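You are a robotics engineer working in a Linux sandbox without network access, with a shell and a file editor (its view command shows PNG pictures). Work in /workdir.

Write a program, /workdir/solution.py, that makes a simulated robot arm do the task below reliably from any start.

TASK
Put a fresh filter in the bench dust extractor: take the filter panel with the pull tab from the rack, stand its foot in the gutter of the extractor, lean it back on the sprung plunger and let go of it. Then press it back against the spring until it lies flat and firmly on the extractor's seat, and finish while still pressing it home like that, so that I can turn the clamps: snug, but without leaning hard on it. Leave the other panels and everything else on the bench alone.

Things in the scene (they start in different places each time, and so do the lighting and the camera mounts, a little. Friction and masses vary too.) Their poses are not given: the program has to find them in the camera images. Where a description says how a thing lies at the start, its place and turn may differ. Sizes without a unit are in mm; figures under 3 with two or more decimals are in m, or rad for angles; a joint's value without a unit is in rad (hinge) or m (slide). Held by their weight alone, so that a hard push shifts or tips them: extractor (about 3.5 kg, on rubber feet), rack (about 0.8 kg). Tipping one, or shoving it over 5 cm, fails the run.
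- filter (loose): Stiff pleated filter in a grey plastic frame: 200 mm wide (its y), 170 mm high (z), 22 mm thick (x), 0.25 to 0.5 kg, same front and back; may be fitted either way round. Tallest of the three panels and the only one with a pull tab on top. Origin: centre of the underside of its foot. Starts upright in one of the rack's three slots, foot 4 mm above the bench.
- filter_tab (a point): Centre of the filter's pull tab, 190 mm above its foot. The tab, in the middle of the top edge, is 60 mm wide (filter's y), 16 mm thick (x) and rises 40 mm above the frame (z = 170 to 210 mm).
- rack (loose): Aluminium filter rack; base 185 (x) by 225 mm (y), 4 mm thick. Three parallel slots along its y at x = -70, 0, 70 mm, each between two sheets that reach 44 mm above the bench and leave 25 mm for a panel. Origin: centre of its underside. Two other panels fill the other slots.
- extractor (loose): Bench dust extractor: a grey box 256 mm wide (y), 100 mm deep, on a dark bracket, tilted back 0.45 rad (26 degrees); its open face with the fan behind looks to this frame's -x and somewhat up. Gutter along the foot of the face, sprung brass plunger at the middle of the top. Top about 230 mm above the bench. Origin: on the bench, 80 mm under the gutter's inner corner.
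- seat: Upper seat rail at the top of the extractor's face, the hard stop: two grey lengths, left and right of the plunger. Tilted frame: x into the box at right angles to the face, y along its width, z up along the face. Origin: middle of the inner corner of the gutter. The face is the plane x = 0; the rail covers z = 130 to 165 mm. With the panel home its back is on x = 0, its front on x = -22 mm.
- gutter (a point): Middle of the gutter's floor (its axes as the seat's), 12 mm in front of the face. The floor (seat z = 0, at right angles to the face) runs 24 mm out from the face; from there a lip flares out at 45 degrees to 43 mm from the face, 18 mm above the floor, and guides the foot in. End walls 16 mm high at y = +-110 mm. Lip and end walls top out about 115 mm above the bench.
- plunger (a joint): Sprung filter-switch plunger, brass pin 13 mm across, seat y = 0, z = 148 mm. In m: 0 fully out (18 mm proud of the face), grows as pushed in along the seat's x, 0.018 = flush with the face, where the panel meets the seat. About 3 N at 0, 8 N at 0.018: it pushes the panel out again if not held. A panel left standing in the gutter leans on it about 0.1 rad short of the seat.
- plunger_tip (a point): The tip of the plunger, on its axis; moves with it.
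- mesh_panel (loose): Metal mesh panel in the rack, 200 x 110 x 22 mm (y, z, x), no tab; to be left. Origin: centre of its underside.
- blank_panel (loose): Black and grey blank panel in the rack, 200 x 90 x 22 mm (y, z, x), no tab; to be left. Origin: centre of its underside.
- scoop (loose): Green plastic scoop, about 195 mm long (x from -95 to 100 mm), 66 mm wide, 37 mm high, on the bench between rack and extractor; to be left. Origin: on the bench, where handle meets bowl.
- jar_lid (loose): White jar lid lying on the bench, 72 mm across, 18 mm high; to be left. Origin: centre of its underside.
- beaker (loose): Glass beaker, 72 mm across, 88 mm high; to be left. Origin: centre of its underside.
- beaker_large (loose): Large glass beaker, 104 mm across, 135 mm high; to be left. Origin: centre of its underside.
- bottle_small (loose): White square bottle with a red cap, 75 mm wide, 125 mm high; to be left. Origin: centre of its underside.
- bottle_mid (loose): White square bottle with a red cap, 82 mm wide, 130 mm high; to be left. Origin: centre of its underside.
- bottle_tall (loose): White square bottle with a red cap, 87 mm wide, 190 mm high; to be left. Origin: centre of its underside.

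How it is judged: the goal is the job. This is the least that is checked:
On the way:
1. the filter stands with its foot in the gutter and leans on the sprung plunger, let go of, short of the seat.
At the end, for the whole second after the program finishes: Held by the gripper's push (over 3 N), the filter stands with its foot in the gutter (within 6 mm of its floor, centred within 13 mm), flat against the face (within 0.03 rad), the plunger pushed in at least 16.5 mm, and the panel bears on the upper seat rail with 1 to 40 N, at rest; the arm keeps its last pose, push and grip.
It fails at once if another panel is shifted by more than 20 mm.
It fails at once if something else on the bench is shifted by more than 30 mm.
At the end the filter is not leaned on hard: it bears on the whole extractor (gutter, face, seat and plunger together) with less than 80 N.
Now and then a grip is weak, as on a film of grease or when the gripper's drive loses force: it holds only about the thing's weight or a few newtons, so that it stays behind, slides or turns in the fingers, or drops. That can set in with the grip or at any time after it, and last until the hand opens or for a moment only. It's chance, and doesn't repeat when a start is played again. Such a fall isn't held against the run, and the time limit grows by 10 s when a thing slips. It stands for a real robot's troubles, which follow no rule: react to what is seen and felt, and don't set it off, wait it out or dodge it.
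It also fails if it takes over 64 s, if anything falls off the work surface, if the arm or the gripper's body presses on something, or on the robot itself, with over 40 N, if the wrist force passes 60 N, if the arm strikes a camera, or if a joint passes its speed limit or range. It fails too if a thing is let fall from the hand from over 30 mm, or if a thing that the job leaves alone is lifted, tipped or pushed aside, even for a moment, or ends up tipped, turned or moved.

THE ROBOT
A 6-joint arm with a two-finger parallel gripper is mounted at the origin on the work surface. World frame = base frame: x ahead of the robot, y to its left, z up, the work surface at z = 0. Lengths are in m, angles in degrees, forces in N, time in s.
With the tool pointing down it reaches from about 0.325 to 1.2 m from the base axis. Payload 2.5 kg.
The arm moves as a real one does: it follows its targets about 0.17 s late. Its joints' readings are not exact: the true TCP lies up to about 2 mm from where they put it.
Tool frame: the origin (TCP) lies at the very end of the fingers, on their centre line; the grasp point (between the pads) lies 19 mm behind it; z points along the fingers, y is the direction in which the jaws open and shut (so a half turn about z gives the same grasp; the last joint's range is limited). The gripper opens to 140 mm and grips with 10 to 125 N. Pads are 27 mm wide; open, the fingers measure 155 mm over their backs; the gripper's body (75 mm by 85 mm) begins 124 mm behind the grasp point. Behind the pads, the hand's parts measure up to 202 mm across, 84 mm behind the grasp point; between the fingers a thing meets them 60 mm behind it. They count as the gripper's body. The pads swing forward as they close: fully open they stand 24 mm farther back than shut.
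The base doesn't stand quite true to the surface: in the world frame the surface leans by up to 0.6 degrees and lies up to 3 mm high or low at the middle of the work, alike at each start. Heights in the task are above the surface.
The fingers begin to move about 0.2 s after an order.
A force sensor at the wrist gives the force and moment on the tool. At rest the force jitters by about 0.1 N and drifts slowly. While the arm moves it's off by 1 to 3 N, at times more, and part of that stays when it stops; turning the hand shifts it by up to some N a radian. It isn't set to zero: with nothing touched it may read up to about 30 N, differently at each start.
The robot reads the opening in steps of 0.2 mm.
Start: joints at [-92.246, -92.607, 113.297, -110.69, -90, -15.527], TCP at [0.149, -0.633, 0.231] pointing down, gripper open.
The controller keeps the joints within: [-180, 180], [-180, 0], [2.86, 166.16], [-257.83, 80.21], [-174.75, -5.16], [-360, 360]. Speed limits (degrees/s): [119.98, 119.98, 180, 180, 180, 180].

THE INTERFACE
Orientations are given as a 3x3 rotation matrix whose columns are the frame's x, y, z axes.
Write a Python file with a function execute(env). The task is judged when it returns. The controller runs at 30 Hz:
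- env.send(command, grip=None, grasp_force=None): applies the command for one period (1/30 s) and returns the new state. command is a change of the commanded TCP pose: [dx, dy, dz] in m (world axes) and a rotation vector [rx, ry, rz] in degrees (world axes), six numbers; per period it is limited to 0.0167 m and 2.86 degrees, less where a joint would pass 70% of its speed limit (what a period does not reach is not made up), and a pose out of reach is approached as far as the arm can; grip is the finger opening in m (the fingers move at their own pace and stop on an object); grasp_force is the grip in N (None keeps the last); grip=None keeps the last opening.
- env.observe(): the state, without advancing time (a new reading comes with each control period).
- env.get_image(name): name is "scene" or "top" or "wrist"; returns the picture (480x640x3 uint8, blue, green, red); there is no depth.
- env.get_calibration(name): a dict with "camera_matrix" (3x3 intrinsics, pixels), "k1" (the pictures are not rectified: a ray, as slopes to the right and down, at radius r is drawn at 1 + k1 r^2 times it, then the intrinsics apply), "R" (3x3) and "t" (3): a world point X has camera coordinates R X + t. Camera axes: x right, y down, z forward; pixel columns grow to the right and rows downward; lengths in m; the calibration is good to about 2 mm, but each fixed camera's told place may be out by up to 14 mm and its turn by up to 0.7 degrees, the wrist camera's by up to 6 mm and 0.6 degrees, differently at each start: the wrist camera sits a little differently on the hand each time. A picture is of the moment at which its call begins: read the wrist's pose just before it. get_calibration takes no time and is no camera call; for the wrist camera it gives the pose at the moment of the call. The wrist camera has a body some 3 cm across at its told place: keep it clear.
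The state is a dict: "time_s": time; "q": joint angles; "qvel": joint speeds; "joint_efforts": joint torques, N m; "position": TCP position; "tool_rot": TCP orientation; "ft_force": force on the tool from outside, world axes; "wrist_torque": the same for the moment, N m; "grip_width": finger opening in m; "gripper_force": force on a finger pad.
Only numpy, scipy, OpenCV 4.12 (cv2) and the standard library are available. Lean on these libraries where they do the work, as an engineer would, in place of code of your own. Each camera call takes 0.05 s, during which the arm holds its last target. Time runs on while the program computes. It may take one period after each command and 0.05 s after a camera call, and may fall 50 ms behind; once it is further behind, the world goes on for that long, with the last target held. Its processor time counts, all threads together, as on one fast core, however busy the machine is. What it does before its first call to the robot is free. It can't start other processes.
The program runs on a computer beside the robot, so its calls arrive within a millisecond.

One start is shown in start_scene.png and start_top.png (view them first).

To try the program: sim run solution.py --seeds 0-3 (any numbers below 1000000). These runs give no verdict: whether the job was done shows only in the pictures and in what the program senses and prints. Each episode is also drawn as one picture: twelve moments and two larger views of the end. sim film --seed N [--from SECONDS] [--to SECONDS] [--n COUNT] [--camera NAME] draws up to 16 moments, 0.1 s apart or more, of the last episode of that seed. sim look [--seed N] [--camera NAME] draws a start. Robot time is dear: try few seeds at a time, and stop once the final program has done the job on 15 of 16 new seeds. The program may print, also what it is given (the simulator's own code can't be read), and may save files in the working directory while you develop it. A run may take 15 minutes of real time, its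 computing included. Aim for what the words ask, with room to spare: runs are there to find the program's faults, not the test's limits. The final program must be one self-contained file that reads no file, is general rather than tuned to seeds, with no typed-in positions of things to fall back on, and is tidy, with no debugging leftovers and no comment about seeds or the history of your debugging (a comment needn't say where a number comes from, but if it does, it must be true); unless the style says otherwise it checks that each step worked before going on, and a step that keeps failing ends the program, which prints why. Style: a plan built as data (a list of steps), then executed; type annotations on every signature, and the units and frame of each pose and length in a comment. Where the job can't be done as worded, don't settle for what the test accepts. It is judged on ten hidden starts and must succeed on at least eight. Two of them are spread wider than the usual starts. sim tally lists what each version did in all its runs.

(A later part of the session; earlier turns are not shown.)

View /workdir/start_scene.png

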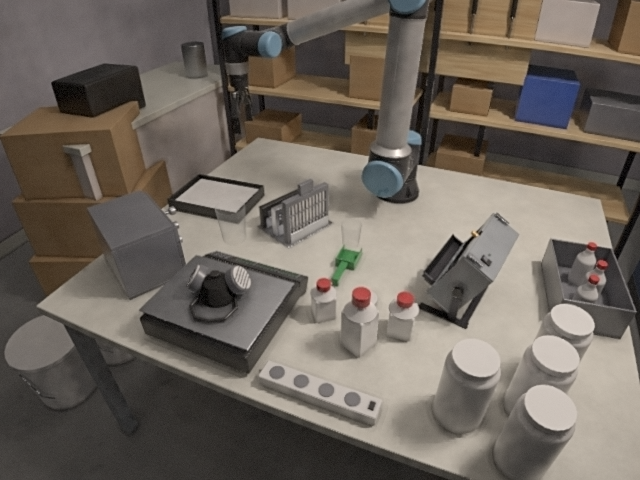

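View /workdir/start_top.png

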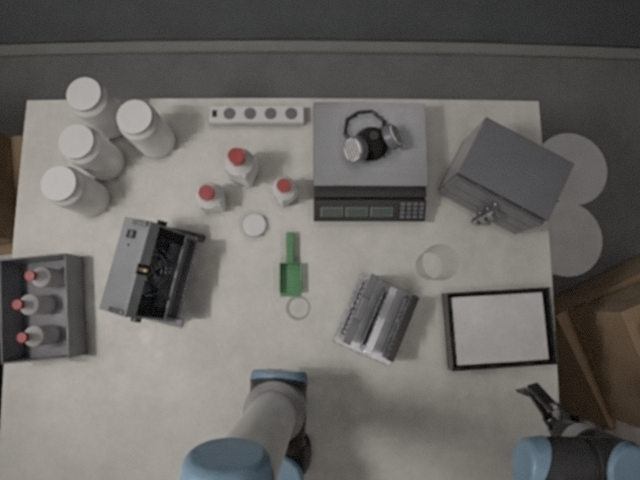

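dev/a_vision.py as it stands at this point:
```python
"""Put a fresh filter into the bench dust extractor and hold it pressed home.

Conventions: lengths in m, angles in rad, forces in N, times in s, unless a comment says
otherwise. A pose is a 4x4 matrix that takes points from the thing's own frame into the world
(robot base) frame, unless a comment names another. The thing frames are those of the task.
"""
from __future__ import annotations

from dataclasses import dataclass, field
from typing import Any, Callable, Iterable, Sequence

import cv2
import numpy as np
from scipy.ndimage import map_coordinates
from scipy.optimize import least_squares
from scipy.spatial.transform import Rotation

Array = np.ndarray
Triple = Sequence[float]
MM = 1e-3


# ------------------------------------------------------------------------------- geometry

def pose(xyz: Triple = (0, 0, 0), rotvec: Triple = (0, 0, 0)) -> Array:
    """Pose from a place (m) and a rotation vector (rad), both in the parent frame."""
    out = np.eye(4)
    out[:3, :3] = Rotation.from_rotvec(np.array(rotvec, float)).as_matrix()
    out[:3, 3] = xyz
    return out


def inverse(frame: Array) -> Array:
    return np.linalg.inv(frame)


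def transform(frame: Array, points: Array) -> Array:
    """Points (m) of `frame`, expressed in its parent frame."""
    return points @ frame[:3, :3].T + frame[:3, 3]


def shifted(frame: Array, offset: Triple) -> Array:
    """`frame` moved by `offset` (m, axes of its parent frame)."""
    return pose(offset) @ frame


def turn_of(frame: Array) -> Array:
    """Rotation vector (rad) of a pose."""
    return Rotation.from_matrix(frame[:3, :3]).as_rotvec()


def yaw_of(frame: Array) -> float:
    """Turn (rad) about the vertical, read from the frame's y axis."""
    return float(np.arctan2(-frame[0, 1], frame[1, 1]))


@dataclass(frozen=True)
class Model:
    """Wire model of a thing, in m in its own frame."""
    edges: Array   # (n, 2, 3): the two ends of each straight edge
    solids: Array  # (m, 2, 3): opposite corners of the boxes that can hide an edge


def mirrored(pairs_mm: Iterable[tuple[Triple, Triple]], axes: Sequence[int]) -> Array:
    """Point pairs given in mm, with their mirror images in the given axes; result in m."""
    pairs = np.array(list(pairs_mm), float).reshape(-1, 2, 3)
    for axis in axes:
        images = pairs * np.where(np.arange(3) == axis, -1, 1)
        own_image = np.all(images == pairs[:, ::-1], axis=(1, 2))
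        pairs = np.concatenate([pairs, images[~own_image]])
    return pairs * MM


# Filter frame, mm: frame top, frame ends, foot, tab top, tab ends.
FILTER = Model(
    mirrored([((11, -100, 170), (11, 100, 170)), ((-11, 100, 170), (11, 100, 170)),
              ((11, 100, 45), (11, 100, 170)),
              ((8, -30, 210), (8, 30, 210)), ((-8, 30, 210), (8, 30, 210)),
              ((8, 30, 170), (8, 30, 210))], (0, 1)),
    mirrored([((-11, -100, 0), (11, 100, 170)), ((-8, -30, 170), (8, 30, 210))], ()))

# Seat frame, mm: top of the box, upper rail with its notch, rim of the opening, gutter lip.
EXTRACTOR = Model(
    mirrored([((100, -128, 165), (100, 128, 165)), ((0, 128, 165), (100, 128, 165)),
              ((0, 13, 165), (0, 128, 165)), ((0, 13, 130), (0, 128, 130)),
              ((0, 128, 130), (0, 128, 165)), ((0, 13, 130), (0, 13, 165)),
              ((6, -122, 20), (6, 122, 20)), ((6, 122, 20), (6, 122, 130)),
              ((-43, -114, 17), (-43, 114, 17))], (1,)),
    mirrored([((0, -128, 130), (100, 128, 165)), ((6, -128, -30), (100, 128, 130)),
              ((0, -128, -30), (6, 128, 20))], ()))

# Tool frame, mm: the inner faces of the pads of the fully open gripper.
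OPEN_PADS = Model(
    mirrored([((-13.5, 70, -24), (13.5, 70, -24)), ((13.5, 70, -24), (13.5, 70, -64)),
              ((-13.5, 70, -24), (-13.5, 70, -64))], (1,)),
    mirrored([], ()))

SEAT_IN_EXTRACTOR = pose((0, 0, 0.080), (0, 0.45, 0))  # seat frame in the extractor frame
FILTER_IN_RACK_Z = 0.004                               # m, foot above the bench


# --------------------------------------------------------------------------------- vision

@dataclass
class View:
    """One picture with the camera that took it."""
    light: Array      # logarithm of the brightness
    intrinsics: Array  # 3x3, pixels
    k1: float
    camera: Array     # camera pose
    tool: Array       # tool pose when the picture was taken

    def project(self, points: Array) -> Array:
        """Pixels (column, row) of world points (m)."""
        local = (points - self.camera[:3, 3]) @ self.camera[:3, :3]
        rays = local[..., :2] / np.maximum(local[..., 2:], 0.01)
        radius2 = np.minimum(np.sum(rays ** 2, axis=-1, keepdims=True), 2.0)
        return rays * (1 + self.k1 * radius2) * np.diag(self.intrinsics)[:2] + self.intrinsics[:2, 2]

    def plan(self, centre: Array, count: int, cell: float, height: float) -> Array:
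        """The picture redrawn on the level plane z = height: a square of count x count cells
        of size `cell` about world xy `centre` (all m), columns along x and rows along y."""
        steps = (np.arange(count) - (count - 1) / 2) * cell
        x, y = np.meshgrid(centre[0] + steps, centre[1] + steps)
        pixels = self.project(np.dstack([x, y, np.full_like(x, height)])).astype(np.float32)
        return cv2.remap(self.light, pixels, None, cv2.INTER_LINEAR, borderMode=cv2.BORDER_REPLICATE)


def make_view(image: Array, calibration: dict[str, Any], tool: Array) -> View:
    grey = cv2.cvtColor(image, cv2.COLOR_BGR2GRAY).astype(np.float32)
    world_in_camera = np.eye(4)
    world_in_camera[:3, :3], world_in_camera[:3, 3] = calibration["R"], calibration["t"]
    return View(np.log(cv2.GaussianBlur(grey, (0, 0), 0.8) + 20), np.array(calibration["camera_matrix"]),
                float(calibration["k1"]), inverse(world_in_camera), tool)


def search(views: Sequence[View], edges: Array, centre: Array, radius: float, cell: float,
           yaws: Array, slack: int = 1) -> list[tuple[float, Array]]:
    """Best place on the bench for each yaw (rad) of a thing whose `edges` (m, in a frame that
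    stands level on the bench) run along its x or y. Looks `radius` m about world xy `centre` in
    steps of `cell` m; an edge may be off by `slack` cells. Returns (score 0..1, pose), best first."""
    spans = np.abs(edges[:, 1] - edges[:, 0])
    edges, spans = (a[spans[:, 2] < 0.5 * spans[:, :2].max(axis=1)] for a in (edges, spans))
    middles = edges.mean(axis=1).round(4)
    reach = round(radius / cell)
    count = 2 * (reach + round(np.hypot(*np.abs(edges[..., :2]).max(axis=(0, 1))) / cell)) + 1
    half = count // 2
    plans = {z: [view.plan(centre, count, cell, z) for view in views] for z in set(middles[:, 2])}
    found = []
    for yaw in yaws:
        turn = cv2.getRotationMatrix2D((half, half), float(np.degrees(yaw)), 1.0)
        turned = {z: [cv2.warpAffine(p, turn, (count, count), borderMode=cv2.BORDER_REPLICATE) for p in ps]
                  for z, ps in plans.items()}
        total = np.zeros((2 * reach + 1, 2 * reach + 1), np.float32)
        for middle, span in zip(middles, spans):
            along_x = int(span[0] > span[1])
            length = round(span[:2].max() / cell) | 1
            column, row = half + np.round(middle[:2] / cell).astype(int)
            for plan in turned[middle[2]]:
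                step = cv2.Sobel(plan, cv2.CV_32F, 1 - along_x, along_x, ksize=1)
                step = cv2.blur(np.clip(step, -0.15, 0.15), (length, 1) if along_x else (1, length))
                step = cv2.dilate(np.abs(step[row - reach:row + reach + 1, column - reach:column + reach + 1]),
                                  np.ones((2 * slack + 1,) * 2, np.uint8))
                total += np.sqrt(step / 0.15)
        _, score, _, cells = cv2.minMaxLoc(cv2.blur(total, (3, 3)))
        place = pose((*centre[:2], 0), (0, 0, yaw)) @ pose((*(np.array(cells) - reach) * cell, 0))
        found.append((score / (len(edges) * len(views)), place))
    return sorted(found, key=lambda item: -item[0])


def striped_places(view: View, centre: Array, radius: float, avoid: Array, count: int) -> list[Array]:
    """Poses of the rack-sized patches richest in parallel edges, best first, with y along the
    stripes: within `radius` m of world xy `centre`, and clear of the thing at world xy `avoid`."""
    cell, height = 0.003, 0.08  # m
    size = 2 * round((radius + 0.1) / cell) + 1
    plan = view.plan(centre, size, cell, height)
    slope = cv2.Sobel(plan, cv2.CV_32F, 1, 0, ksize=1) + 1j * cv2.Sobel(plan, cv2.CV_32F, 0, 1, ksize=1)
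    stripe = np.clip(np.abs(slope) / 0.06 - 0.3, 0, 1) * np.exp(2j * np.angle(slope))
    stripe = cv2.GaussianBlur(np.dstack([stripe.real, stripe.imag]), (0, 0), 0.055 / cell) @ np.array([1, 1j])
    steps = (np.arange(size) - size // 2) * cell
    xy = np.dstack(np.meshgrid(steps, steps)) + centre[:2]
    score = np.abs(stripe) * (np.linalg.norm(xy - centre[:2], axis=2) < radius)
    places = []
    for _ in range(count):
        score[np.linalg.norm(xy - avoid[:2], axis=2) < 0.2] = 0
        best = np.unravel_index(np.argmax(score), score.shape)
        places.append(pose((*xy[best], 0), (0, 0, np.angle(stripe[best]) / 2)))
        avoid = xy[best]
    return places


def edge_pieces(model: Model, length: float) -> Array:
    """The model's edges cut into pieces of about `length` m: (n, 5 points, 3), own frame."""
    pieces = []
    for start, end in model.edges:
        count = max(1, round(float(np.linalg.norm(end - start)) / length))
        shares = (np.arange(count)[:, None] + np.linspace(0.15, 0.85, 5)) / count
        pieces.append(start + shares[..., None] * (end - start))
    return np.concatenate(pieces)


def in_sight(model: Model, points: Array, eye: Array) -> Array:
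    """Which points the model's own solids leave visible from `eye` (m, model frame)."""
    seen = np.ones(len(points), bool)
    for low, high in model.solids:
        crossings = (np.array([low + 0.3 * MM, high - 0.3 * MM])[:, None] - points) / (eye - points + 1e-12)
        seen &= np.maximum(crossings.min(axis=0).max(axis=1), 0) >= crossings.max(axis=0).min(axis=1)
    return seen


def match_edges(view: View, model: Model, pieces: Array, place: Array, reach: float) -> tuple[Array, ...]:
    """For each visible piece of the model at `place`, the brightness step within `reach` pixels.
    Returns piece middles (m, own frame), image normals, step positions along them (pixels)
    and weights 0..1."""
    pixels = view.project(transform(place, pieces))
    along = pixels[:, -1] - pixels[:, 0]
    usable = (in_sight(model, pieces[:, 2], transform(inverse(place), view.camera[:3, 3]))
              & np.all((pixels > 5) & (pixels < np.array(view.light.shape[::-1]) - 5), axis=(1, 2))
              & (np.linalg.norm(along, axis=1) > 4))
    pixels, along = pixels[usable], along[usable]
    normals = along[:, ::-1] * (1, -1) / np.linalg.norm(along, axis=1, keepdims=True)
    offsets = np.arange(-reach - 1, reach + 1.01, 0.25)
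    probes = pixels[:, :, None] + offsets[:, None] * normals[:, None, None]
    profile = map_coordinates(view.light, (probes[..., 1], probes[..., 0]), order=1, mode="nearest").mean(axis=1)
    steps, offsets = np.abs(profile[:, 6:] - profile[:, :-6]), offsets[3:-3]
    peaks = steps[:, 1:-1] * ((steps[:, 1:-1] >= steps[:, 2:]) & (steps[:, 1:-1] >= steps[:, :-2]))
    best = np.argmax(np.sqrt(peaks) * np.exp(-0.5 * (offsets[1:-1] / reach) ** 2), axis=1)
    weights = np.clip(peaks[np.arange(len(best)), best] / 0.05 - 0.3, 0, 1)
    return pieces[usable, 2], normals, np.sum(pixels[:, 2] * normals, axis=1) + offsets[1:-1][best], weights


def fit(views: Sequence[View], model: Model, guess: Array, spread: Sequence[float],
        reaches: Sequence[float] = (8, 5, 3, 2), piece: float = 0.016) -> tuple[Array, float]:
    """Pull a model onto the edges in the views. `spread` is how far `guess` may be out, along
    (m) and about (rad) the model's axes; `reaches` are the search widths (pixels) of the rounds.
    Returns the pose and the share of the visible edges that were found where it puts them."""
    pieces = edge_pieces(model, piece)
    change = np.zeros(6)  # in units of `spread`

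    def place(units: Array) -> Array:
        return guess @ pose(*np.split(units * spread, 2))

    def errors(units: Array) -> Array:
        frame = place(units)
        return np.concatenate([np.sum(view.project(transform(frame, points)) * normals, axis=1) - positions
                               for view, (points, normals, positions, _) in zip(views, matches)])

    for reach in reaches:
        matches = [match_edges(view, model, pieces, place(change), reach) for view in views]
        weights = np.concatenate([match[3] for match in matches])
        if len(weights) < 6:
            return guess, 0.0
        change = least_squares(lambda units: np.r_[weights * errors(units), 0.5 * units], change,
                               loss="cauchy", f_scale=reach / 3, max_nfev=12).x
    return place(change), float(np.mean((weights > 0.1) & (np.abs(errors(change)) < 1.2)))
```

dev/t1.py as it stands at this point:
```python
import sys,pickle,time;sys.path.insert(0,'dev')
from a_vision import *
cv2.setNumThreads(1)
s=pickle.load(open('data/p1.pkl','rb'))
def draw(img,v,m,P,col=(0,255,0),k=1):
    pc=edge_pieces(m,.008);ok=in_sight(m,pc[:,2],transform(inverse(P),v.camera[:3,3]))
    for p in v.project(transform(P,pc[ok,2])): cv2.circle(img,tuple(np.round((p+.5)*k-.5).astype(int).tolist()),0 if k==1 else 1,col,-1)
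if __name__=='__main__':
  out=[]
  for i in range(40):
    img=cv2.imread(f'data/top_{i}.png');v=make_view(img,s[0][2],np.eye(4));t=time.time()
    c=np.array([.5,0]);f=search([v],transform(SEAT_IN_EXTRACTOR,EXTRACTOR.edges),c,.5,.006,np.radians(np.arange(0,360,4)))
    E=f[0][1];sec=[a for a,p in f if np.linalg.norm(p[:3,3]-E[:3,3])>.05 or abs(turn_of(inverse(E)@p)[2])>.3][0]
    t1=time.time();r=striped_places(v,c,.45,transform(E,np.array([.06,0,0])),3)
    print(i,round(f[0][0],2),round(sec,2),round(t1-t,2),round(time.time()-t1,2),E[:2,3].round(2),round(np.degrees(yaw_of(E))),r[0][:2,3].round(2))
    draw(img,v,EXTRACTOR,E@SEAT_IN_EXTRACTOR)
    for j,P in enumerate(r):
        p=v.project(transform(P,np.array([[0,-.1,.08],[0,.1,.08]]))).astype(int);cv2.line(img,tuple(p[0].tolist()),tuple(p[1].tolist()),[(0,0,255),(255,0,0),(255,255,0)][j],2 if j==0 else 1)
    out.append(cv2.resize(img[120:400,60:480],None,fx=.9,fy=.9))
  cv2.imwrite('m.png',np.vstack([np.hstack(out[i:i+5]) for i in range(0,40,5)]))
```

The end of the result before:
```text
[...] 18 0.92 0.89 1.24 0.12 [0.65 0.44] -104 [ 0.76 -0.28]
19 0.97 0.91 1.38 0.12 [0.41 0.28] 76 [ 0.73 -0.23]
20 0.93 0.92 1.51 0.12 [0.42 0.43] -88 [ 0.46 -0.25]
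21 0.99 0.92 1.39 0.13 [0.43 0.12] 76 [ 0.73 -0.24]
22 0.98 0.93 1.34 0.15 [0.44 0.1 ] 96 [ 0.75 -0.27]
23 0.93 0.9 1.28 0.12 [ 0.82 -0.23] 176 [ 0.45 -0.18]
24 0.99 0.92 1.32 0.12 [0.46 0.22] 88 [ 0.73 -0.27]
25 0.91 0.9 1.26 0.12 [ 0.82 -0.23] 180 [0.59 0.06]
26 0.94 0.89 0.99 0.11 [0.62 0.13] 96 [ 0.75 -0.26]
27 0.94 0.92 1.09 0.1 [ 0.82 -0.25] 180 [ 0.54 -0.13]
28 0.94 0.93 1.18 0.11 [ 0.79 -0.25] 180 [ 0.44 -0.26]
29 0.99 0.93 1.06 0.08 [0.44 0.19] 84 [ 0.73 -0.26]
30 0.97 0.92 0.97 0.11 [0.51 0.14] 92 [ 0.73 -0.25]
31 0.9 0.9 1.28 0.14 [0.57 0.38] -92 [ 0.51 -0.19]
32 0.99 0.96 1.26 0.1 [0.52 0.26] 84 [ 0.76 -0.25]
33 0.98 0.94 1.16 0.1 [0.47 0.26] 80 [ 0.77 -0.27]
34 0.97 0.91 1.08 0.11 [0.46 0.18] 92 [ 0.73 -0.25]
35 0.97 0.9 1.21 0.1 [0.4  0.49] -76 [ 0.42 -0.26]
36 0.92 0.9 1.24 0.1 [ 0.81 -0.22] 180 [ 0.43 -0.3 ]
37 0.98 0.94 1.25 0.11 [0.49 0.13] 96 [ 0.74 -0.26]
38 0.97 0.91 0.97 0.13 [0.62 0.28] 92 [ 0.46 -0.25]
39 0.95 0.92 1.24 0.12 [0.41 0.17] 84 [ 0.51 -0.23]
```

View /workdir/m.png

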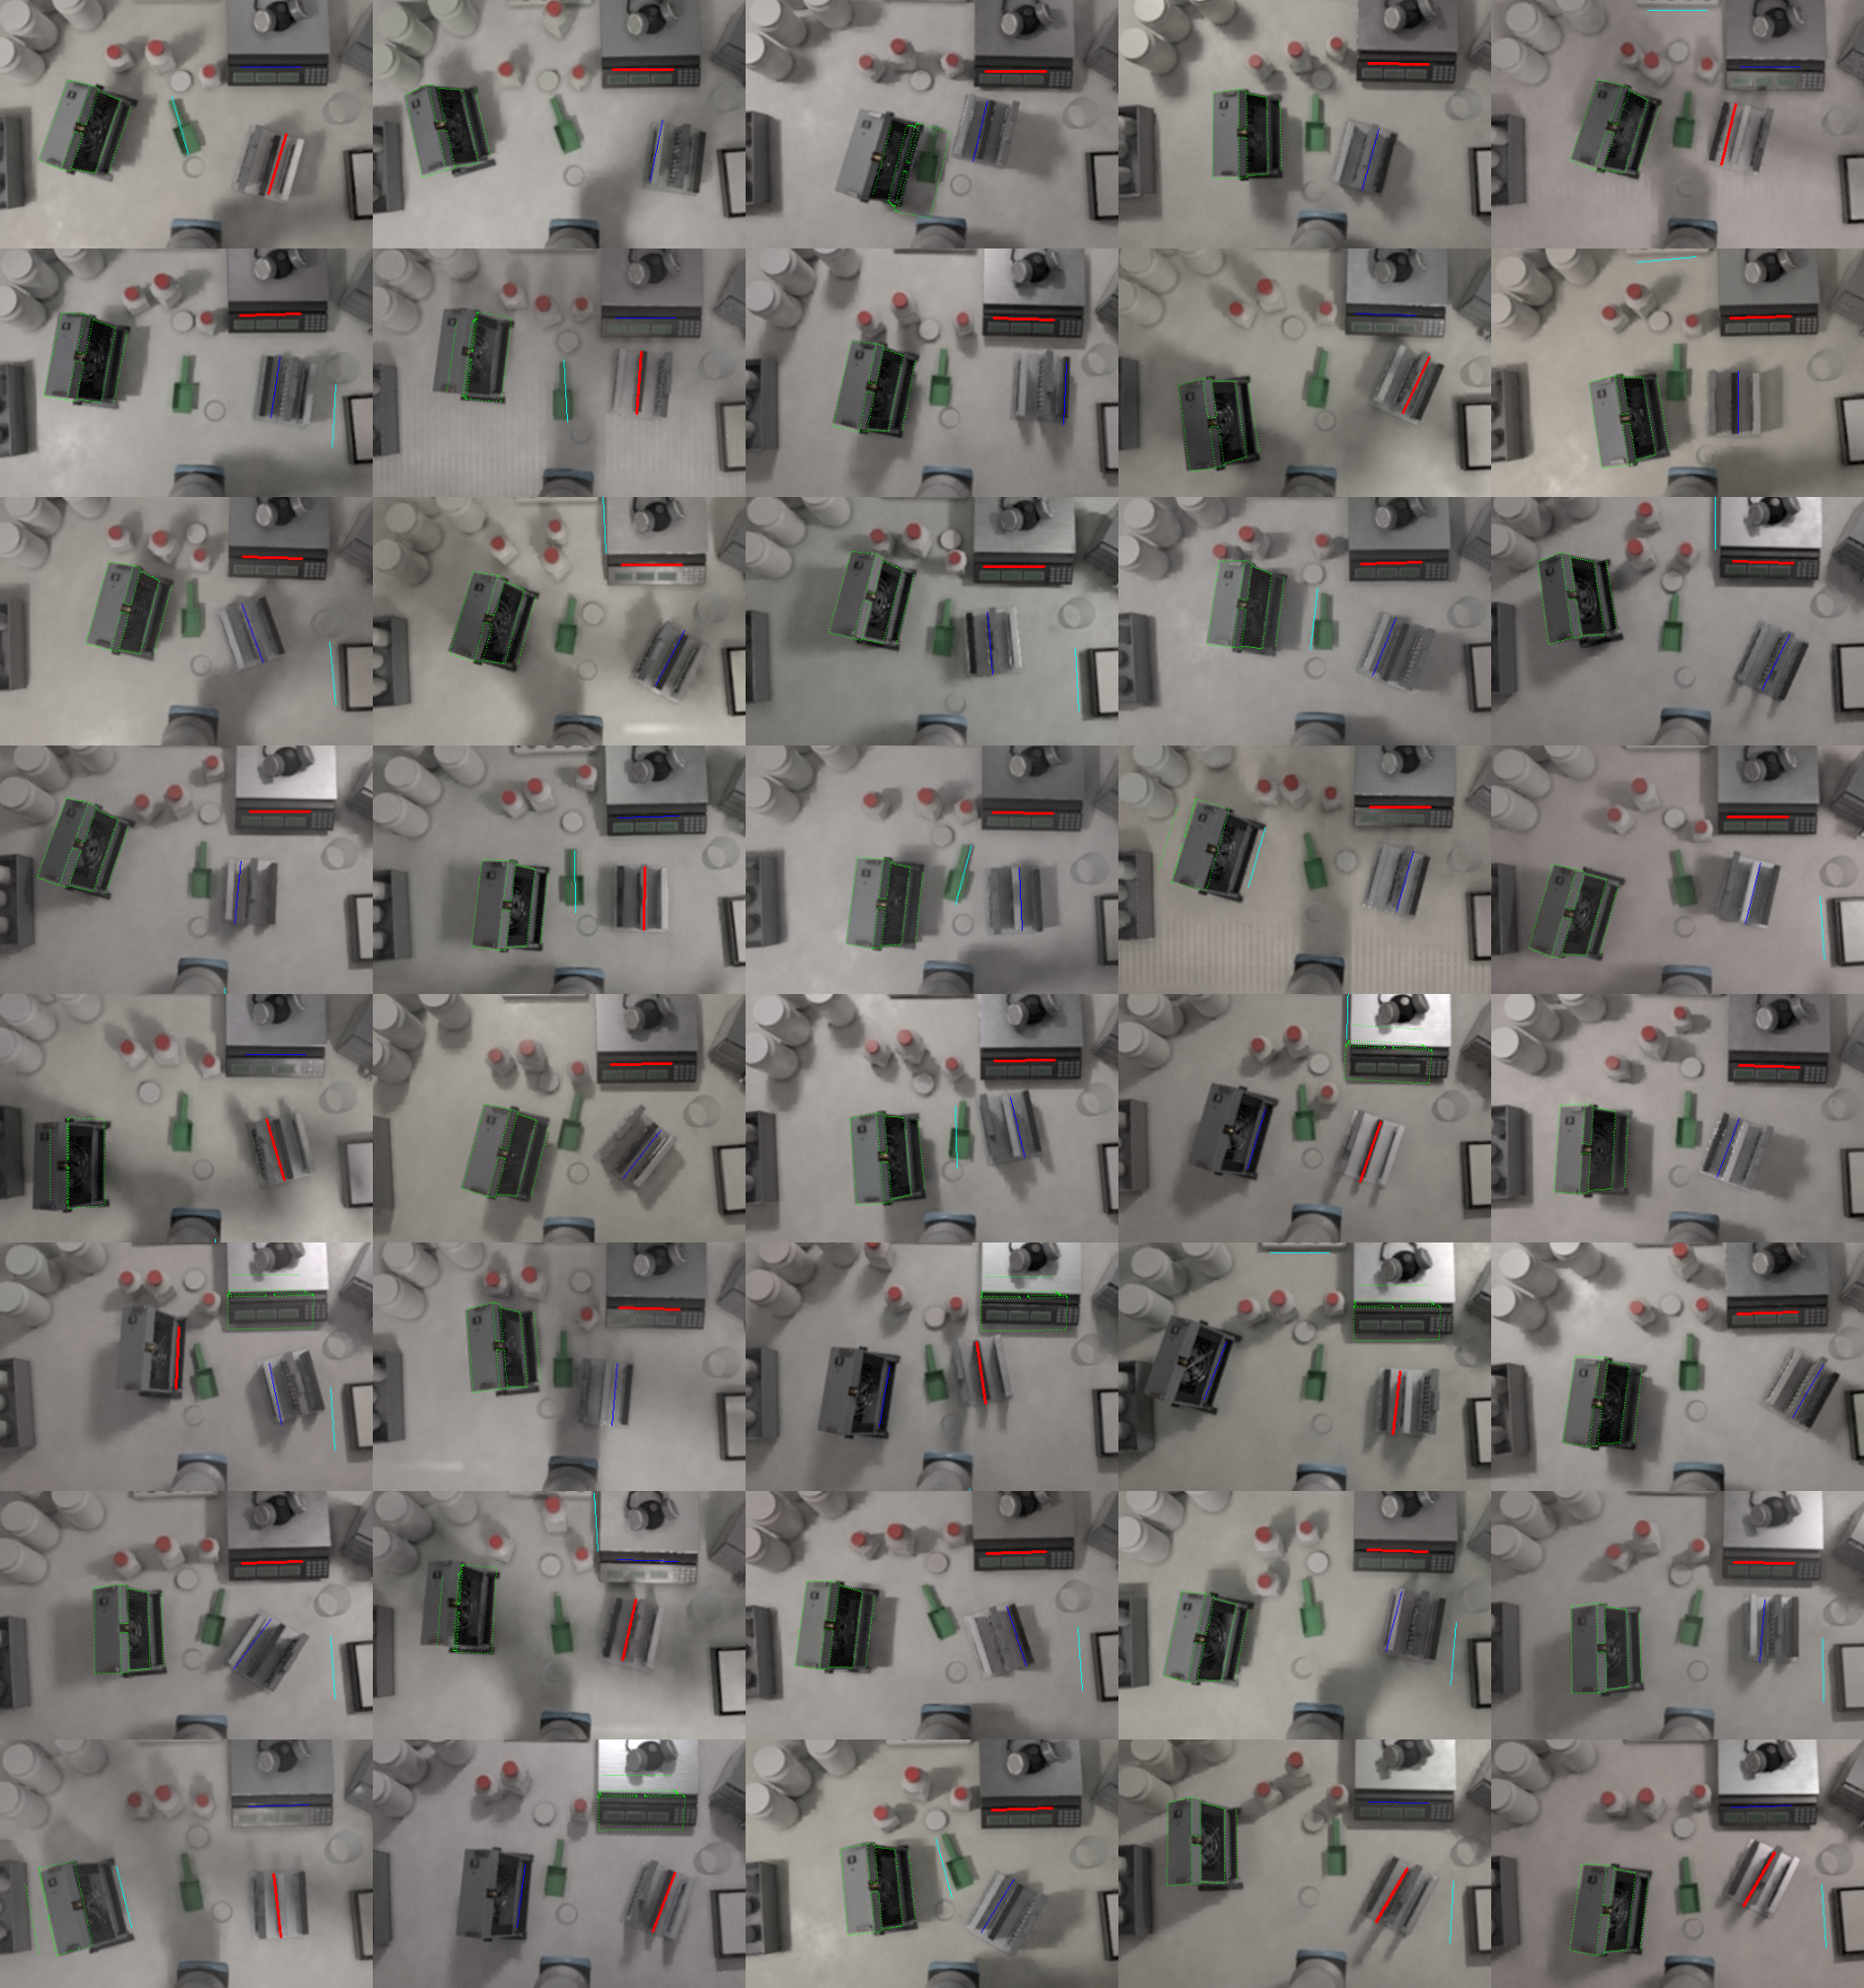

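```bash
cd /workdir; python3 - <<'E'
s=open('dev/a_vision.py').read()
a=s.index('def striped_places');b=s.index('def edge_pieces')
s=s[:a]+'''def plan_grid(centre: Array, count: int, cell: float) -> Array:
    """World xy (m) of the cells of a plan, as View.plan lays them out."""
    steps = (np.arange(count) - (count - 1) / 2) * cell
    return np.dstack(np.meshgrid(steps, steps)) + centre[:2]


def best_cells(score: Array, xy: Array, apart: float, count: int) -> list[tuple[int, ...]]:
    """Indices of the highest cells of a plan that lie at least `apart` m from each other."""
    cells = []
    for _ in range(count):
        cells.append(np.unravel_index(np.argmax(score), score.shape))
        score = np.where(np.linalg.norm(xy - xy[cells[-1]], axis=2) < apart, -np.inf, score)
    return cells


def brass_spots(view: View, centre: Array, radius: float, height: float, count: int) -> list[Array]:
    """World xy (m) of small yellow spots on a dark ground, taken to be `height` m up, within
    `radius` m of world xy `centre`; best first."""
    cell = 0.003  # m
    xy = plan_grid(centre, 2 * round(radius / cell) + 1, cell)
    blue, green, red = cv2.split(view.plan(view.colour, xy, height).astype(np.float32))
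    yellow = np.minimum(red - blue, 2 * (green - blue))
    spot = cv2.morphologyEx(cv2.GaussianBlur(yellow, (0, 0), 1.2), cv2.MORPH_TOPHAT, np.ones((11, 11), np.uint8))
    score = spot / (cv2.blur(green, (21, 21)) + 10) * (np.linalg.norm(xy - centre[:2], axis=2) < radius)
    return [xy[index] for index in best_cells(score, xy, 0.05, count)]


def striped_places(view: View, centre: Array, radius: float, avoid: Array, count: int) -> list[Array]:
    """Poses of the patches that show parallel edges across a rack's whole width, with y along the
    stripes, within `radius` m of world xy `centre` and clear of world xy `avoid`; best first."""
    cell, height, slot_pitch = 0.003, 0.08, 0.065  # m
    xy = plan_grid(centre, 2 * round((radius + 0.1) / cell) + 1, cell)
    plan = view.plan(view.light, xy, height)
    slope = cv2.Sobel(plan, cv2.CV_32F, 1, 0, ksize=1) + 1j * cv2.Sobel(plan, cv2.CV_32F, 0, 1, ksize=1)
    stripe = np.clip(np.abs(slope) / 0.04 - 0.4, 0, 1) * np.exp(2j * np.angle(slope))
    near, wide = (cv2.GaussianBlur(np.dstack([stripe.real, stripe.imag]), (0, 0), blur / cell) @ np.array([1, 1j])
                  for blur in (0.018, 0.055))
    across = np.exp(0.5j * np.angle(wide))
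    rows, columns = np.indices(plan.shape)
    score = np.zeros(plan.shape)
    for x in (-slot_pitch, 0, slot_pitch):
        for y in (-0.06, 0, 0.06):
            offset = across * complex(x, y) / cell
            there = map_coordinates(near, (rows + offset.imag, columns + offset.real), order=0)
            score += np.log(np.clip((there / across ** 2).real, 0.03, 0.5))
    score[(np.linalg.norm(xy - centre[:2], axis=2) > radius) | (np.linalg.norm(xy - avoid[:2], axis=2) < 0.19)] = -np.inf
    DBG[:]=[round(score[i],1) for i in best_cells(score, xy, 0.2, count)]
    return [pose((*xy[index], 0), (0, 0, np.angle(across[index]))) for index in best_cells(score, xy, 0.2, count)]

DBG=[]

'''+s[b:]
a=s.index('    def plan(');b=s.index('def make_view')
s=s[:a]+'''    def plan(self, picture: Array, xy: Array, height: float) -> Array:
        """`picture` (this view's colour or light) redrawn on the grid of world `xy` at z = height (m)."""
        pixels = self.project(np.dstack([xy, np.full(xy.shape[:2], height)])).astype(np.float32)
        return cv2.remap(picture, pixels, None, cv2.INTER_LINEAR, borderMode=cv2.BORDER_REPLICATE)


'''+s[b:]
s=s.replace("    light: Array ","    colour: Array     # blue, green, red\n    light: Array ").replace("return View(np.log","return View(image, np.log")
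s=s.replace("plans = {z: [view.plan(centre, count, cell, z) for","xy = plan_grid(centre, count, cell)\n    plans = {z: [view.plan(view.light, xy, z) for")
s=s.replace("FILTER_IN_RACK_Z =","PLUNGER_IN_SEAT = np.array([-0.006, 0, 0.148])         # m, middle of what shows of the pin\nFILTER_IN_RACK_Z =")
open('dev/a_vision.py','w').write(s)
s=open('dev/t1.py').read()
a=s.index("    c=np.array([.5,0])");b=s.index("    draw(img,v,EXT")
s=s[:a]+'''    c=np.array([.5,0]);pl=transform(SEAT_IN_EXTRACTOR,PLUNGER_IN_SEAT);off=pose((-pl[0],0,0))
    sp=brass_spots(v,c,.5,pl[2],2)
    ff=[search([v],transform(off@SEAT_IN_EXTRACTOR,EXTRACTOR.edges),p,.012,.004,np.radians(np.arange(0,360,3))) for p in sp]
    f=ff[0]
    E=f[0][1];sec=[a for a,p in f if abs(turn_of(inverse(E)@p)[2])>.3][0];E=E@off
    t1=time.time();r=striped_places(v,c,.45,transform(E,np.array([.06,0,0])),3)
    print(i,round(f[0][0],2),round(sec,2),round(ff[1][0][0],2),round(t1-t,2),round(time.time()-t1,2),E[:2,3].round(2),round(np.degrees(yaw_of(E))),r[0][:2,3].round(2),np.array(DBG))
'''+s[b:]
open('dev/t1.py','w').write(s)
E
python3 dev/t1.py
```

View /workdir/m.png

```text
0 0.99 0.91 0.6 0.84 0.42 [0.52 0.27] 72 [ 0.73 -0.23] [ -6.8  -7.  -13.4]
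1 0.96 0.84 0.69 0.87 0.45 [0.56 0.31] 105 [ 0.72 -0.23] [ -6.8  -8.5 -14.6]
2 0.94 0.9 0.63 0.74 0.49 [0.44 0.12] 75 [ 0.72 -0.23] [ -6.3  -7.2 -13.5]
3 0.98 0.87 0.64 0.8 0.46 [0.52 0.14] 90 [ 0.75 -0.27] [ -6.2  -7.  -14.5]
4 0.91 0.85 0.63 0.92 0.45 [0.52 0.16] 72 [ 0.52 -0.15] [ -6.4  -7.9 -13.1]
5 0.99 0.9 0.67 0.77 0.48 [0.59 0.27] 81 [ 0.74 -0.22] [ -7.2  -7.4 -13.6]
6 0.88 0.87 0.59 0.89 0.45 [0.6  0.34] -96 [ 0.72 -0.22] [ -6.7  -6.7 -15.4]
7 0.97 0.9 0.69 0.85 0.49 [0.49 0.14] 78 [ 0.72 -0.29] [ -6.2  -8.7 -12.3]
8 0.93 0.89 0.52 0.8 0.39 [0.42 0.23] 99 [ 0.52 -0.31] [ -6.9  -8.6 -13. ]
9 0.97 0.9 0.67 0.87 0.39 [0.43 0.11] 99 [ 0.46 -0.14] [ -6.3  -7.2 -15.1]
10 0.97 0.88 0.63 0.79 0.44 [0.57 0.14] 75 [ 0.52 -0.16] [ -6.9  -8.8 -15.3]
11 0.88 0.85 0.68 0.86 0.44 [0.54 0.17] 75 [ 0.44 -0.32] [ -6.9  -8.6 -13.6]
12 0.91 0.86 0.51 0.8 0.41 [0.61 0.15] 78 [ 0.73 -0.22] [ -6.3  -7.  -13.7]
13 0.97 0.88 0.55 0.8 0.53 [0.59 0.14] 81 [ 0.74 -0.24] [ -6.8  -7.2 -10.8]
14 0.95 0.81 0.51 0.84 0.5 [0.64 0.27] 102 [ 0.75 -0.24] [ -6.2  -6.7 -13.2]
15 0.92 0.91 0.55 0.84 0.44 [0.63 0.39] -108 [ 0.74 -0.25] [ -6.4  -7.1 -16.8]
16 0.94 0.88 0.58 0.83 0.46 [0.44 0.11] 84 [ 0.46 -0.22] [ -6.3  -6.9 -12.6]
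17 0.98 0.9 0.56 0.73 0.48 [0.44 0.1 ] 84 [ 0.46 -0.22] [ -6.8  -7.8 -14.2]
18 0.91 0.85 0.64 0.75 0.36 [0.61 0.35] -105 [ 0.53 -0.25] [ -6.2  -6.6 -11.6]
19 0.94 0.87 0.54 0.7 0.46 [0.41 0.28] 75 [ 0.72 -0.21] [ -6.6  -7.7 -12.6]
20 0.92 0.91 0.52 0.71 0.35 [0.42 0.43] -90 [ 0.46 -0.26] [ -6.2  -8.4 -13. ]
21 0.98 0.89 0.58 0.49 0.26 [0.43 0.12] 75 [ 0.72 -0.21] [ -6.3  -7.3 -12.5]
22 0.98 0.91 0.63 0.58 0.4 [0.44 0.1 ] 93 [ 0.73 -0.26] [ -6.2  -6.7 -13.5]
23 0.87 0.85 0.54 0.85 0.37 [0.5  0.19] 75 [ 0.74 -0.26] [ -6.2  -6.6 -14.6]
24 0.97 0.86 0.54 0.79 0.47 [0.45 0.22] 87 [ 0.72 -0.27] [ -6.3  -6.9 -12.7]
25 0.84 0.8 0.58 0.68 0.44 [0.6  0.07] 87 [ 0.75 -0.23] [ -6.3  -7.6 -13.1]
26 0.92 0.83 0.6 0.65 0.35 [0.62 0.14] 96 [ 0.73 -0.25] [ -7.6  -8.2 -14.2]
27 0.9 0.87 0.6 0.73 0.35 [0.47 0.19] 81 [ 0.74 -0.28] [ -6.2  -6.6 -15.2]
28 0.9 0.83 0.51 0.62 0.38 [0.58 0.43] -105 [ 0.71 -0.26] [ -6.2  -6.4 -12.1]
29 0.99 0.87 0.56 0.63 0.36 [0.44 0.19] 84 [ 0.73 -0.26] [ -6.2  -6.7 -15.3]
30 0.95 0.84 0.57 0.7 0.36 [0.51 0.14] 93 [ 0.72 -0.24] [ -6.2  -6.8 -14.4]
31 0.89 0.88 0.61 0.61 0.33 [0.58 0.27] 87 [ 0.5 -0.2] [ -6.2 -10.5 -13.8]
32 0.98 0.91 0.62 0.63 0.35 [0.51 0.26] 84 [ 0.76 -0.22] [ -6.5  -8.3 -14.3]
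33 0.97 0.92 0.62 0.64 0.38 [0.47 0.27] 81 [ 0.76 -0.23] [ -7.6  -8.2 -13.5]
34 0.95 0.84 0.52 0.62 0.36 [0.46 0.18] 93 [ 0.72 -0.23] [ -6.4  -7.5 -14.1]
35 0.89 0.87 0.58 0.62 0.38 [0.41 0.38] -75 [ 0.42 -0.25] [ -6.3  -7.8 -16.1]
36 0.86 0.83 0.51 0.88 0.46 [0.46 0.16] 84 [ 0.74 -0.25] [ -6.2  -6.5 -17. ]
37 0.97 0.9 0.56 0.84 0.44 [0.49 0.13] 96 [ 0.72 -0.26] [ -7.1  -9.3 -11.3]
38 0.94 0.84 0.53 0.68 0.37 [0.62 0.28] 93 [ 0.46 -0.27] [ -6.2  -6.2 -13.5]
39 0.92 0.83 0.53 0.65 0.36 [0.41 0.16] 84 [ 0.51 -0.25] [ -6.2  -6.2 -13.2]
```

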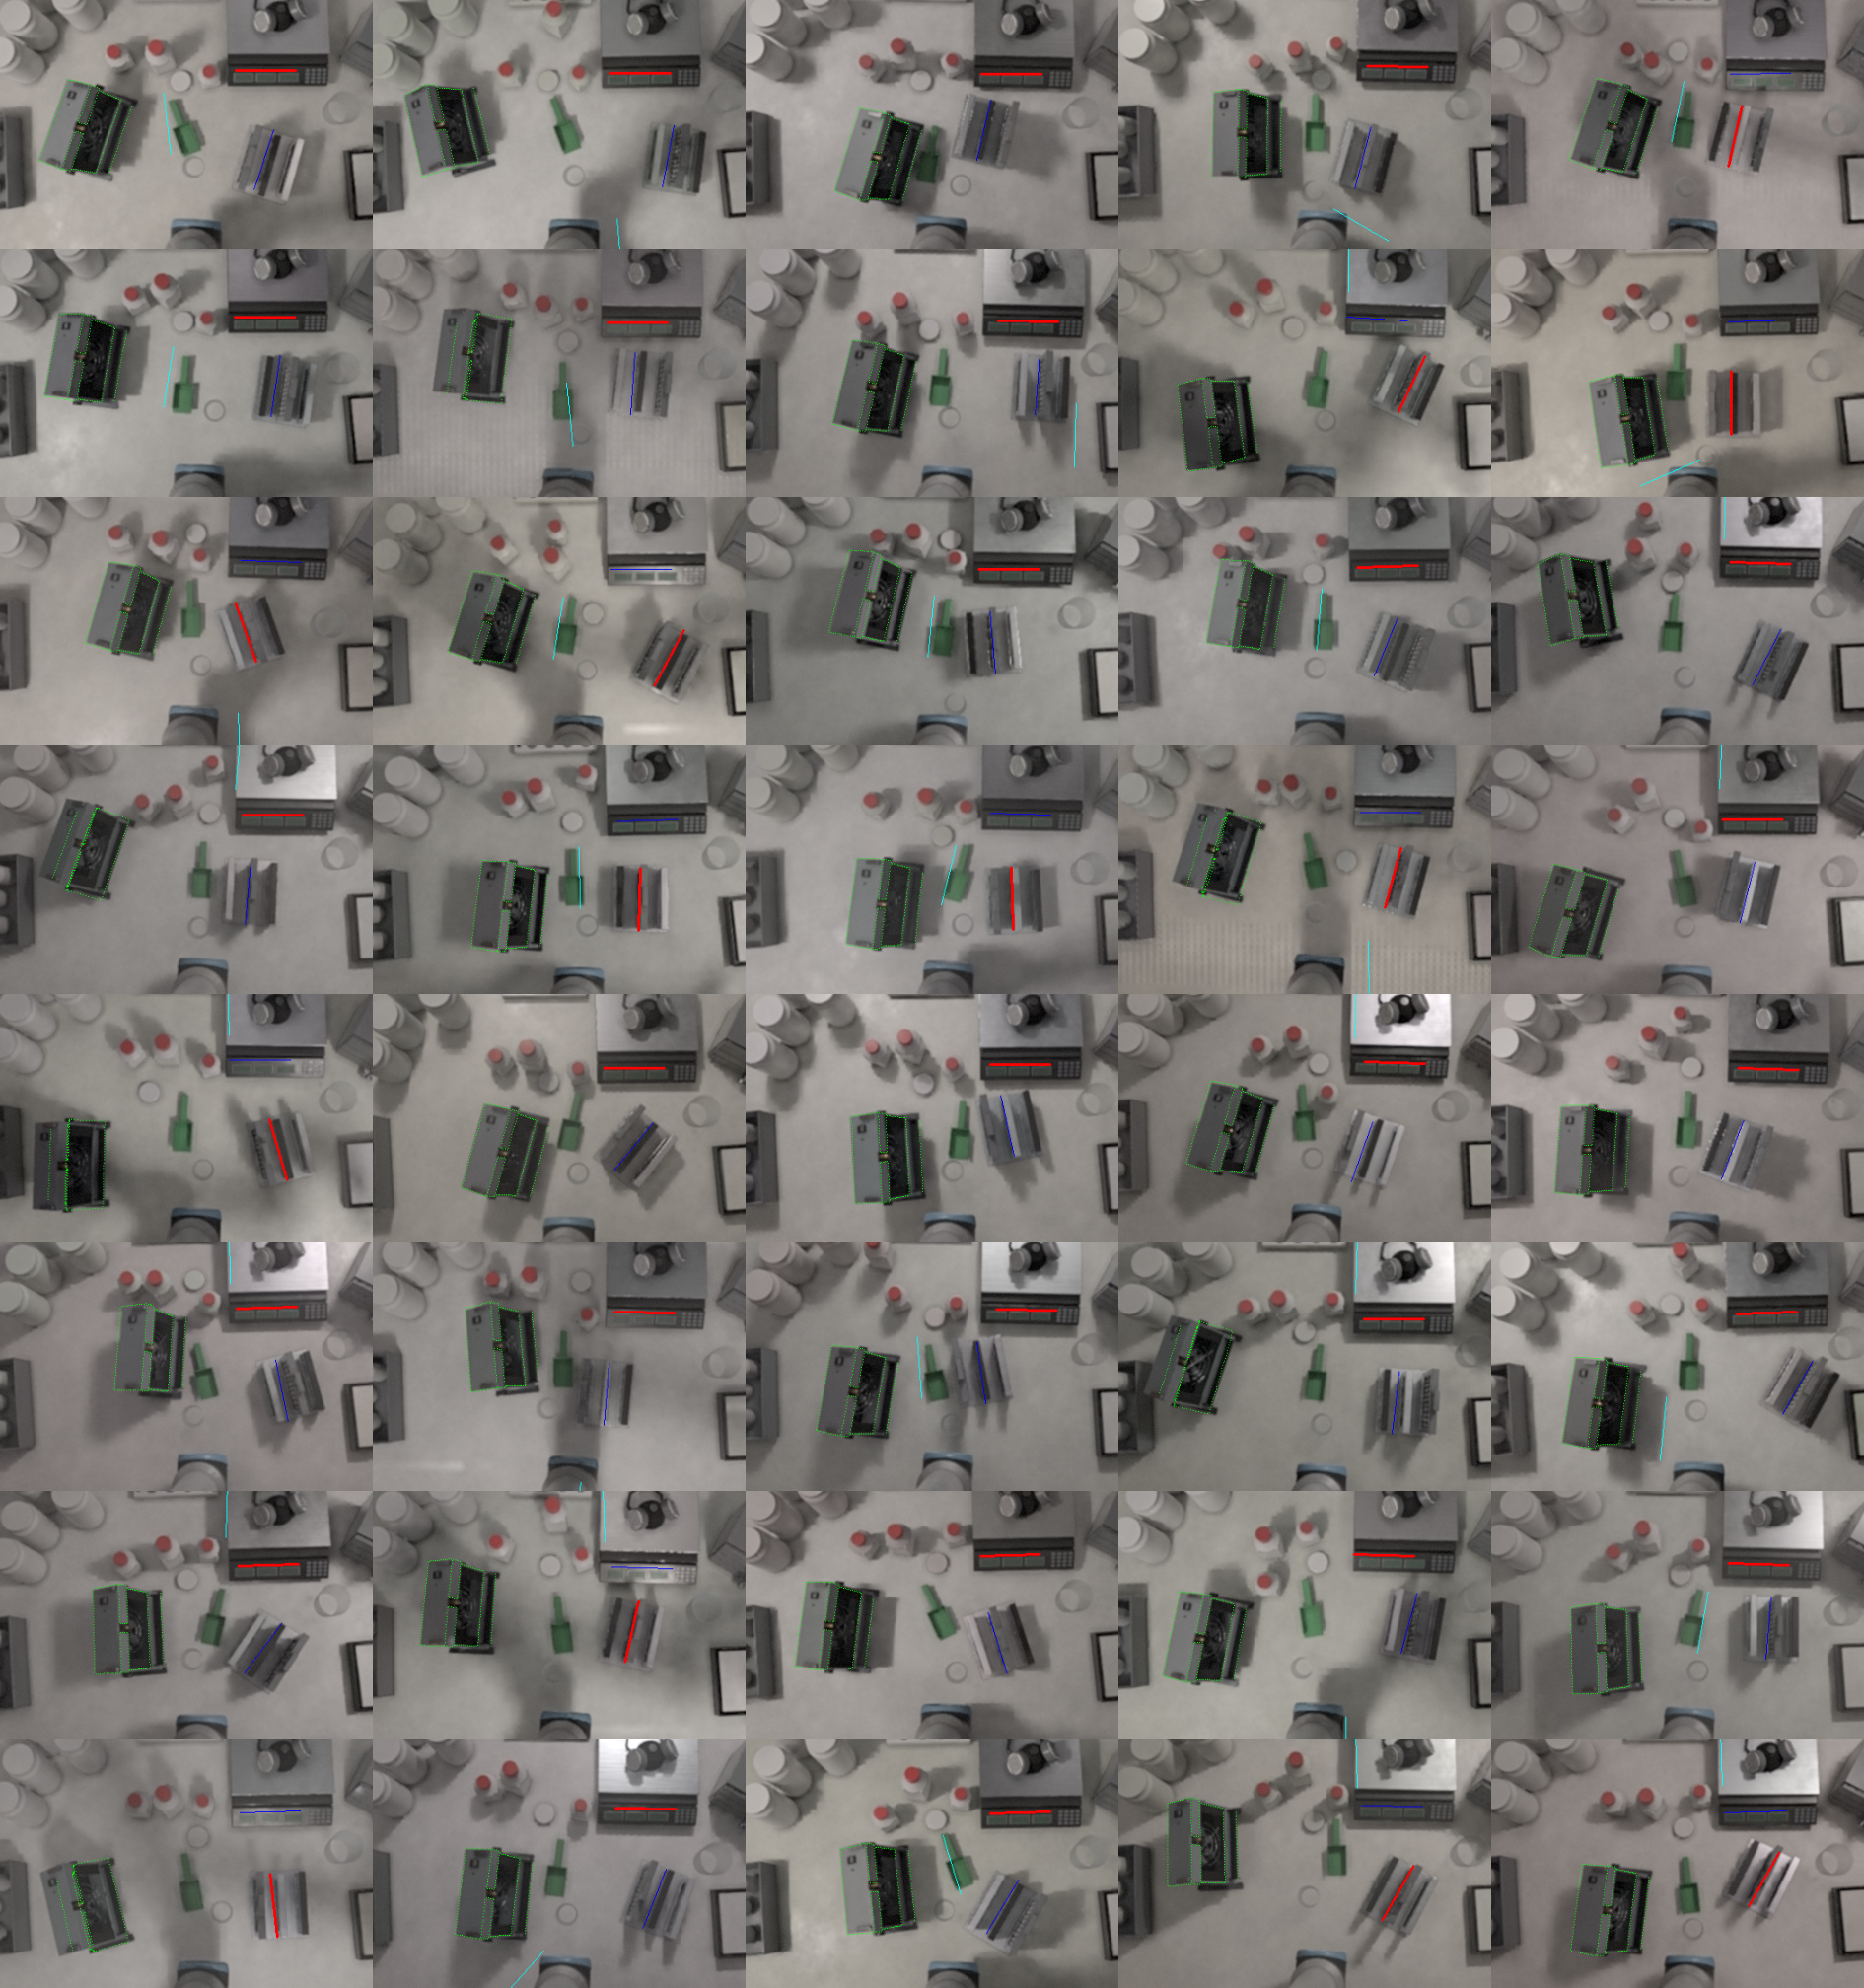

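```bash
cd /workdir; python3 - <<'E'
s=open('dev/a_vision.py').read()
a=s.index('    score = np.zeros(plan.shape)');b=s.index('    score[(np.linalg.norm(xy - centre')
s=s[:a]+'''
    def stripes_at(y: float) -> Array:
        """How striped the three slots are, y m along them from each cell."""
        offsets = [across * complex(x, y) / cell for x in (-slot_pitch, 0, slot_pitch)]
        there = [map_coordinates(near, (rows + o.imag, columns + o.real), order=0) for o in offsets]
        return np.sqrt(np.clip((np.array(there) / across ** 2).real, 0.03, 0.5)).mean(axis=0)

    score = stripes_at(-0.06) + stripes_at(0) + stripes_at(0.06) - stripes_at(-0.14) - stripes_at(0.14)
'''+s[b:]
s=s.replace("round(score[i],1)","round(score[i],2)")
open('dev/a_vision.py','w').write(s)
s=open('dev/t1.py').read()
s=s.replace("    f=ff[0]\n",'''    def dark(p):
        a,b=[map_coordinates(v.light,v.project(transform(p@off@SEAT_IN_EXTRACTOR,np.array([[x,y,z] for y in np.linspace(-.1,.1,12)]))).T[::-1],order=1).mean() for x,z in ((.05,.165),(0,.075))]
        return a-b
    f=sorted([(a+.3*np.clip(dark(p),-.5,.5),p) for a,p in ff[0]],key=lambda x:-x[0])
''')
open('dev/t1.py','w').write(s)
E
python3 dev/t1.py
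```

```text
0 1.14 0.8 0.6 0.74 0.63 [0.52 0.27] 72 [ 0.44 -0.22] [1.69 1.32 1.07]
1 1.11 0.81 0.69 0.86 0.88 [0.56 0.31] 105 [ 0.45 -0.32] [1.53 1.38 1.02]
2 1.09 0.8 0.63 0.79 0.55 [0.44 0.12] 75 [ 0.54 -0.14] [1.66 1.42 1.12]
3 1.13 0.81 0.64 0.81 0.75 [0.52 0.14] 90 [ 0.45 -0.15] [1.69 1.42 1.03]
4 1.05 0.78 0.63 0.8 0.81 [0.52 0.16] 72 [ 0.52 -0.15] [1.75 1.19 1.04]
5 1.14 0.83 0.67 0.92 0.83 [0.59 0.27] 81 [ 0.51 -0.26] [1.65 1.31 1.08]
6 0.98 0.8 0.59 1.01 0.53 [0.61 0.23] 87 [ 0.53 -0.2 ] [1.7  1.29 0.89]
7 1.12 0.8 0.69 0.8 0.77 [0.49 0.14] 78 [ 0.53 -0.33] [1.46 1.45 1.16]
8 1.07 0.82 0.52 0.77 0.68 [0.42 0.23] 99 [ 0.52 -0.31] [1.7  1.24 1.15]
9 1.12 0.82 0.67 0.99 0.63 [0.43 0.11] 99 [ 0.46 -0.14] [1.77 1.36 0.99]
10 1.12 0.78 0.63 0.94 0.87 [0.57 0.14] 75 [ 0.52 -0.16] [1.7  1.28 0.98]
11 1.03 0.81 0.68 0.92 0.71 [0.54 0.17] 75 [ 0.44 -0.32] [1.7  1.29 1.08]
12 1.06 0.76 0.51 0.91 0.88 [0.61 0.15] 78 [ 0.49 -0.16] [1.69 1.34 1.21]
13 1.12 0.77 0.55 1.0 0.78 [0.59 0.14] 81 [ 0.47 -0.23] [1.67 1.4  1.2 ]
14 1.1 0.8 0.51 0.77 0.7 [0.64 0.27] 102 [ 0.46 -0.26] [1.44 1.42 1.02]
15 1.03 0.79 0.55 0.71 0.73 [0.61 0.28] 72 [ 0.48 -0.16] [1.68 1.42 0.88]
16 1.09 0.8 0.58 0.86 0.55 [0.44 0.11] 84 [ 0.46 -0.22] [1.77 1.4  1.15]
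17 1.13 0.78 0.56 0.68 0.65 [0.44 0.1 ] 84 [ 0.46 -0.22] [1.71 1.32 0.95]
18 1.0 0.8 0.64 0.85 0.66 [0.59 0.24] 72 [ 0.53 -0.25] [1.77 1.37 1.04]
19 1.06 0.78 0.54 1.04 0.82 [0.41 0.28] 75 [ 0.48 -0.19] [1.62 1.34 1.08]
20 1.06 0.82 0.52 0.87 0.65 [0.41 0.32] 90 [ 0.47 -0.27] [1.58 1.13 1.11]
21 1.13 0.83 0.58 0.87 0.77 [0.43 0.12] 75 [ 0.46 -0.2 ] [1.66 1.42 1.13]
22 1.13 0.79 0.63 0.81 0.65 [0.44 0.1 ] 93 [ 0.53 -0.17] [1.61 1.42 1.11]
23 1.02 0.77 0.54 0.8 0.7 [0.5  0.19] 75 [ 0.74 -0.25] [1.42 1.41 0.97]
24 1.12 0.79 0.54 1.21 0.89 [0.45 0.22] 87 [ 0.46 -0.14] [1.7  1.43 1.17]
25 0.96 0.7 0.58 1.0 0.63 [0.6  0.07] 87 [ 0.48 -0.27] [1.63 1.42 1.15]
26 1.07 0.81 0.6 0.82 0.55 [0.62 0.14] 96 [ 0.47 -0.13] [1.42 1.25 1.01]
27 1.05 0.81 0.6 0.67 0.57 [0.47 0.19] 81 [ 0.74 -0.28] [1.42 1.23 0.95]
28 0.97 0.8 0.51 0.77 0.62 [0.55 0.32] 72 [ 0.44 -0.32] [1.64 1.42 1.27]
29 1.14 0.83 0.56 0.73 0.76 [0.44 0.19] 84 [ 0.49 -0.35] [1.73 1.31 1.03]
30 1.08 0.75 0.57 0.92 0.73 [0.51 0.14] 93 [ 0.45 -0.22] [1.61 1.37 1.  ]
31 1.04 0.76 0.61 0.79 0.86 [0.58 0.27] 87 [ 0.51 -0.2 ] [1.71 1.23 1.02]
32 1.13 0.83 0.62 1.0 0.76 [0.51 0.26] 84 [ 0.47 -0.18] [1.57 1.42 1.  ]
33 1.12 0.81 0.62 0.87 0.73 [0.47 0.27] 81 [ 0.53 -0.31] [1.54 1.29 1.09]
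34 1.05 0.71 0.52 0.75 0.6 [0.46 0.18] 93 [ 0.52 -0.26] [1.64 1.4  1.04]
35 0.99 0.81 0.58 0.78 0.61 [0.45 0.28] 105 [ 0.42 -0.25] [1.77 1.21 0.94]
36 0.99 0.74 0.51 0.69 0.66 [0.46 0.16] 84 [ 0.45 -0.26] [1.45 1.42 0.98]
37 1.12 0.79 0.56 0.91 0.63 [0.49 0.13] 96 [ 0.41 -0.2 ] [1.5  1.38 1.29]
38 1.08 0.75 0.53 0.72 0.65 [0.62 0.28] 93 [ 0.75 -0.25] [1.42 1.38 1.1 ]
39 1.05 0.75 0.53 0.72 0.61 [0.41 0.16] 84 [ 0.5  -0.21] [1.61 1.42 1.18]
```

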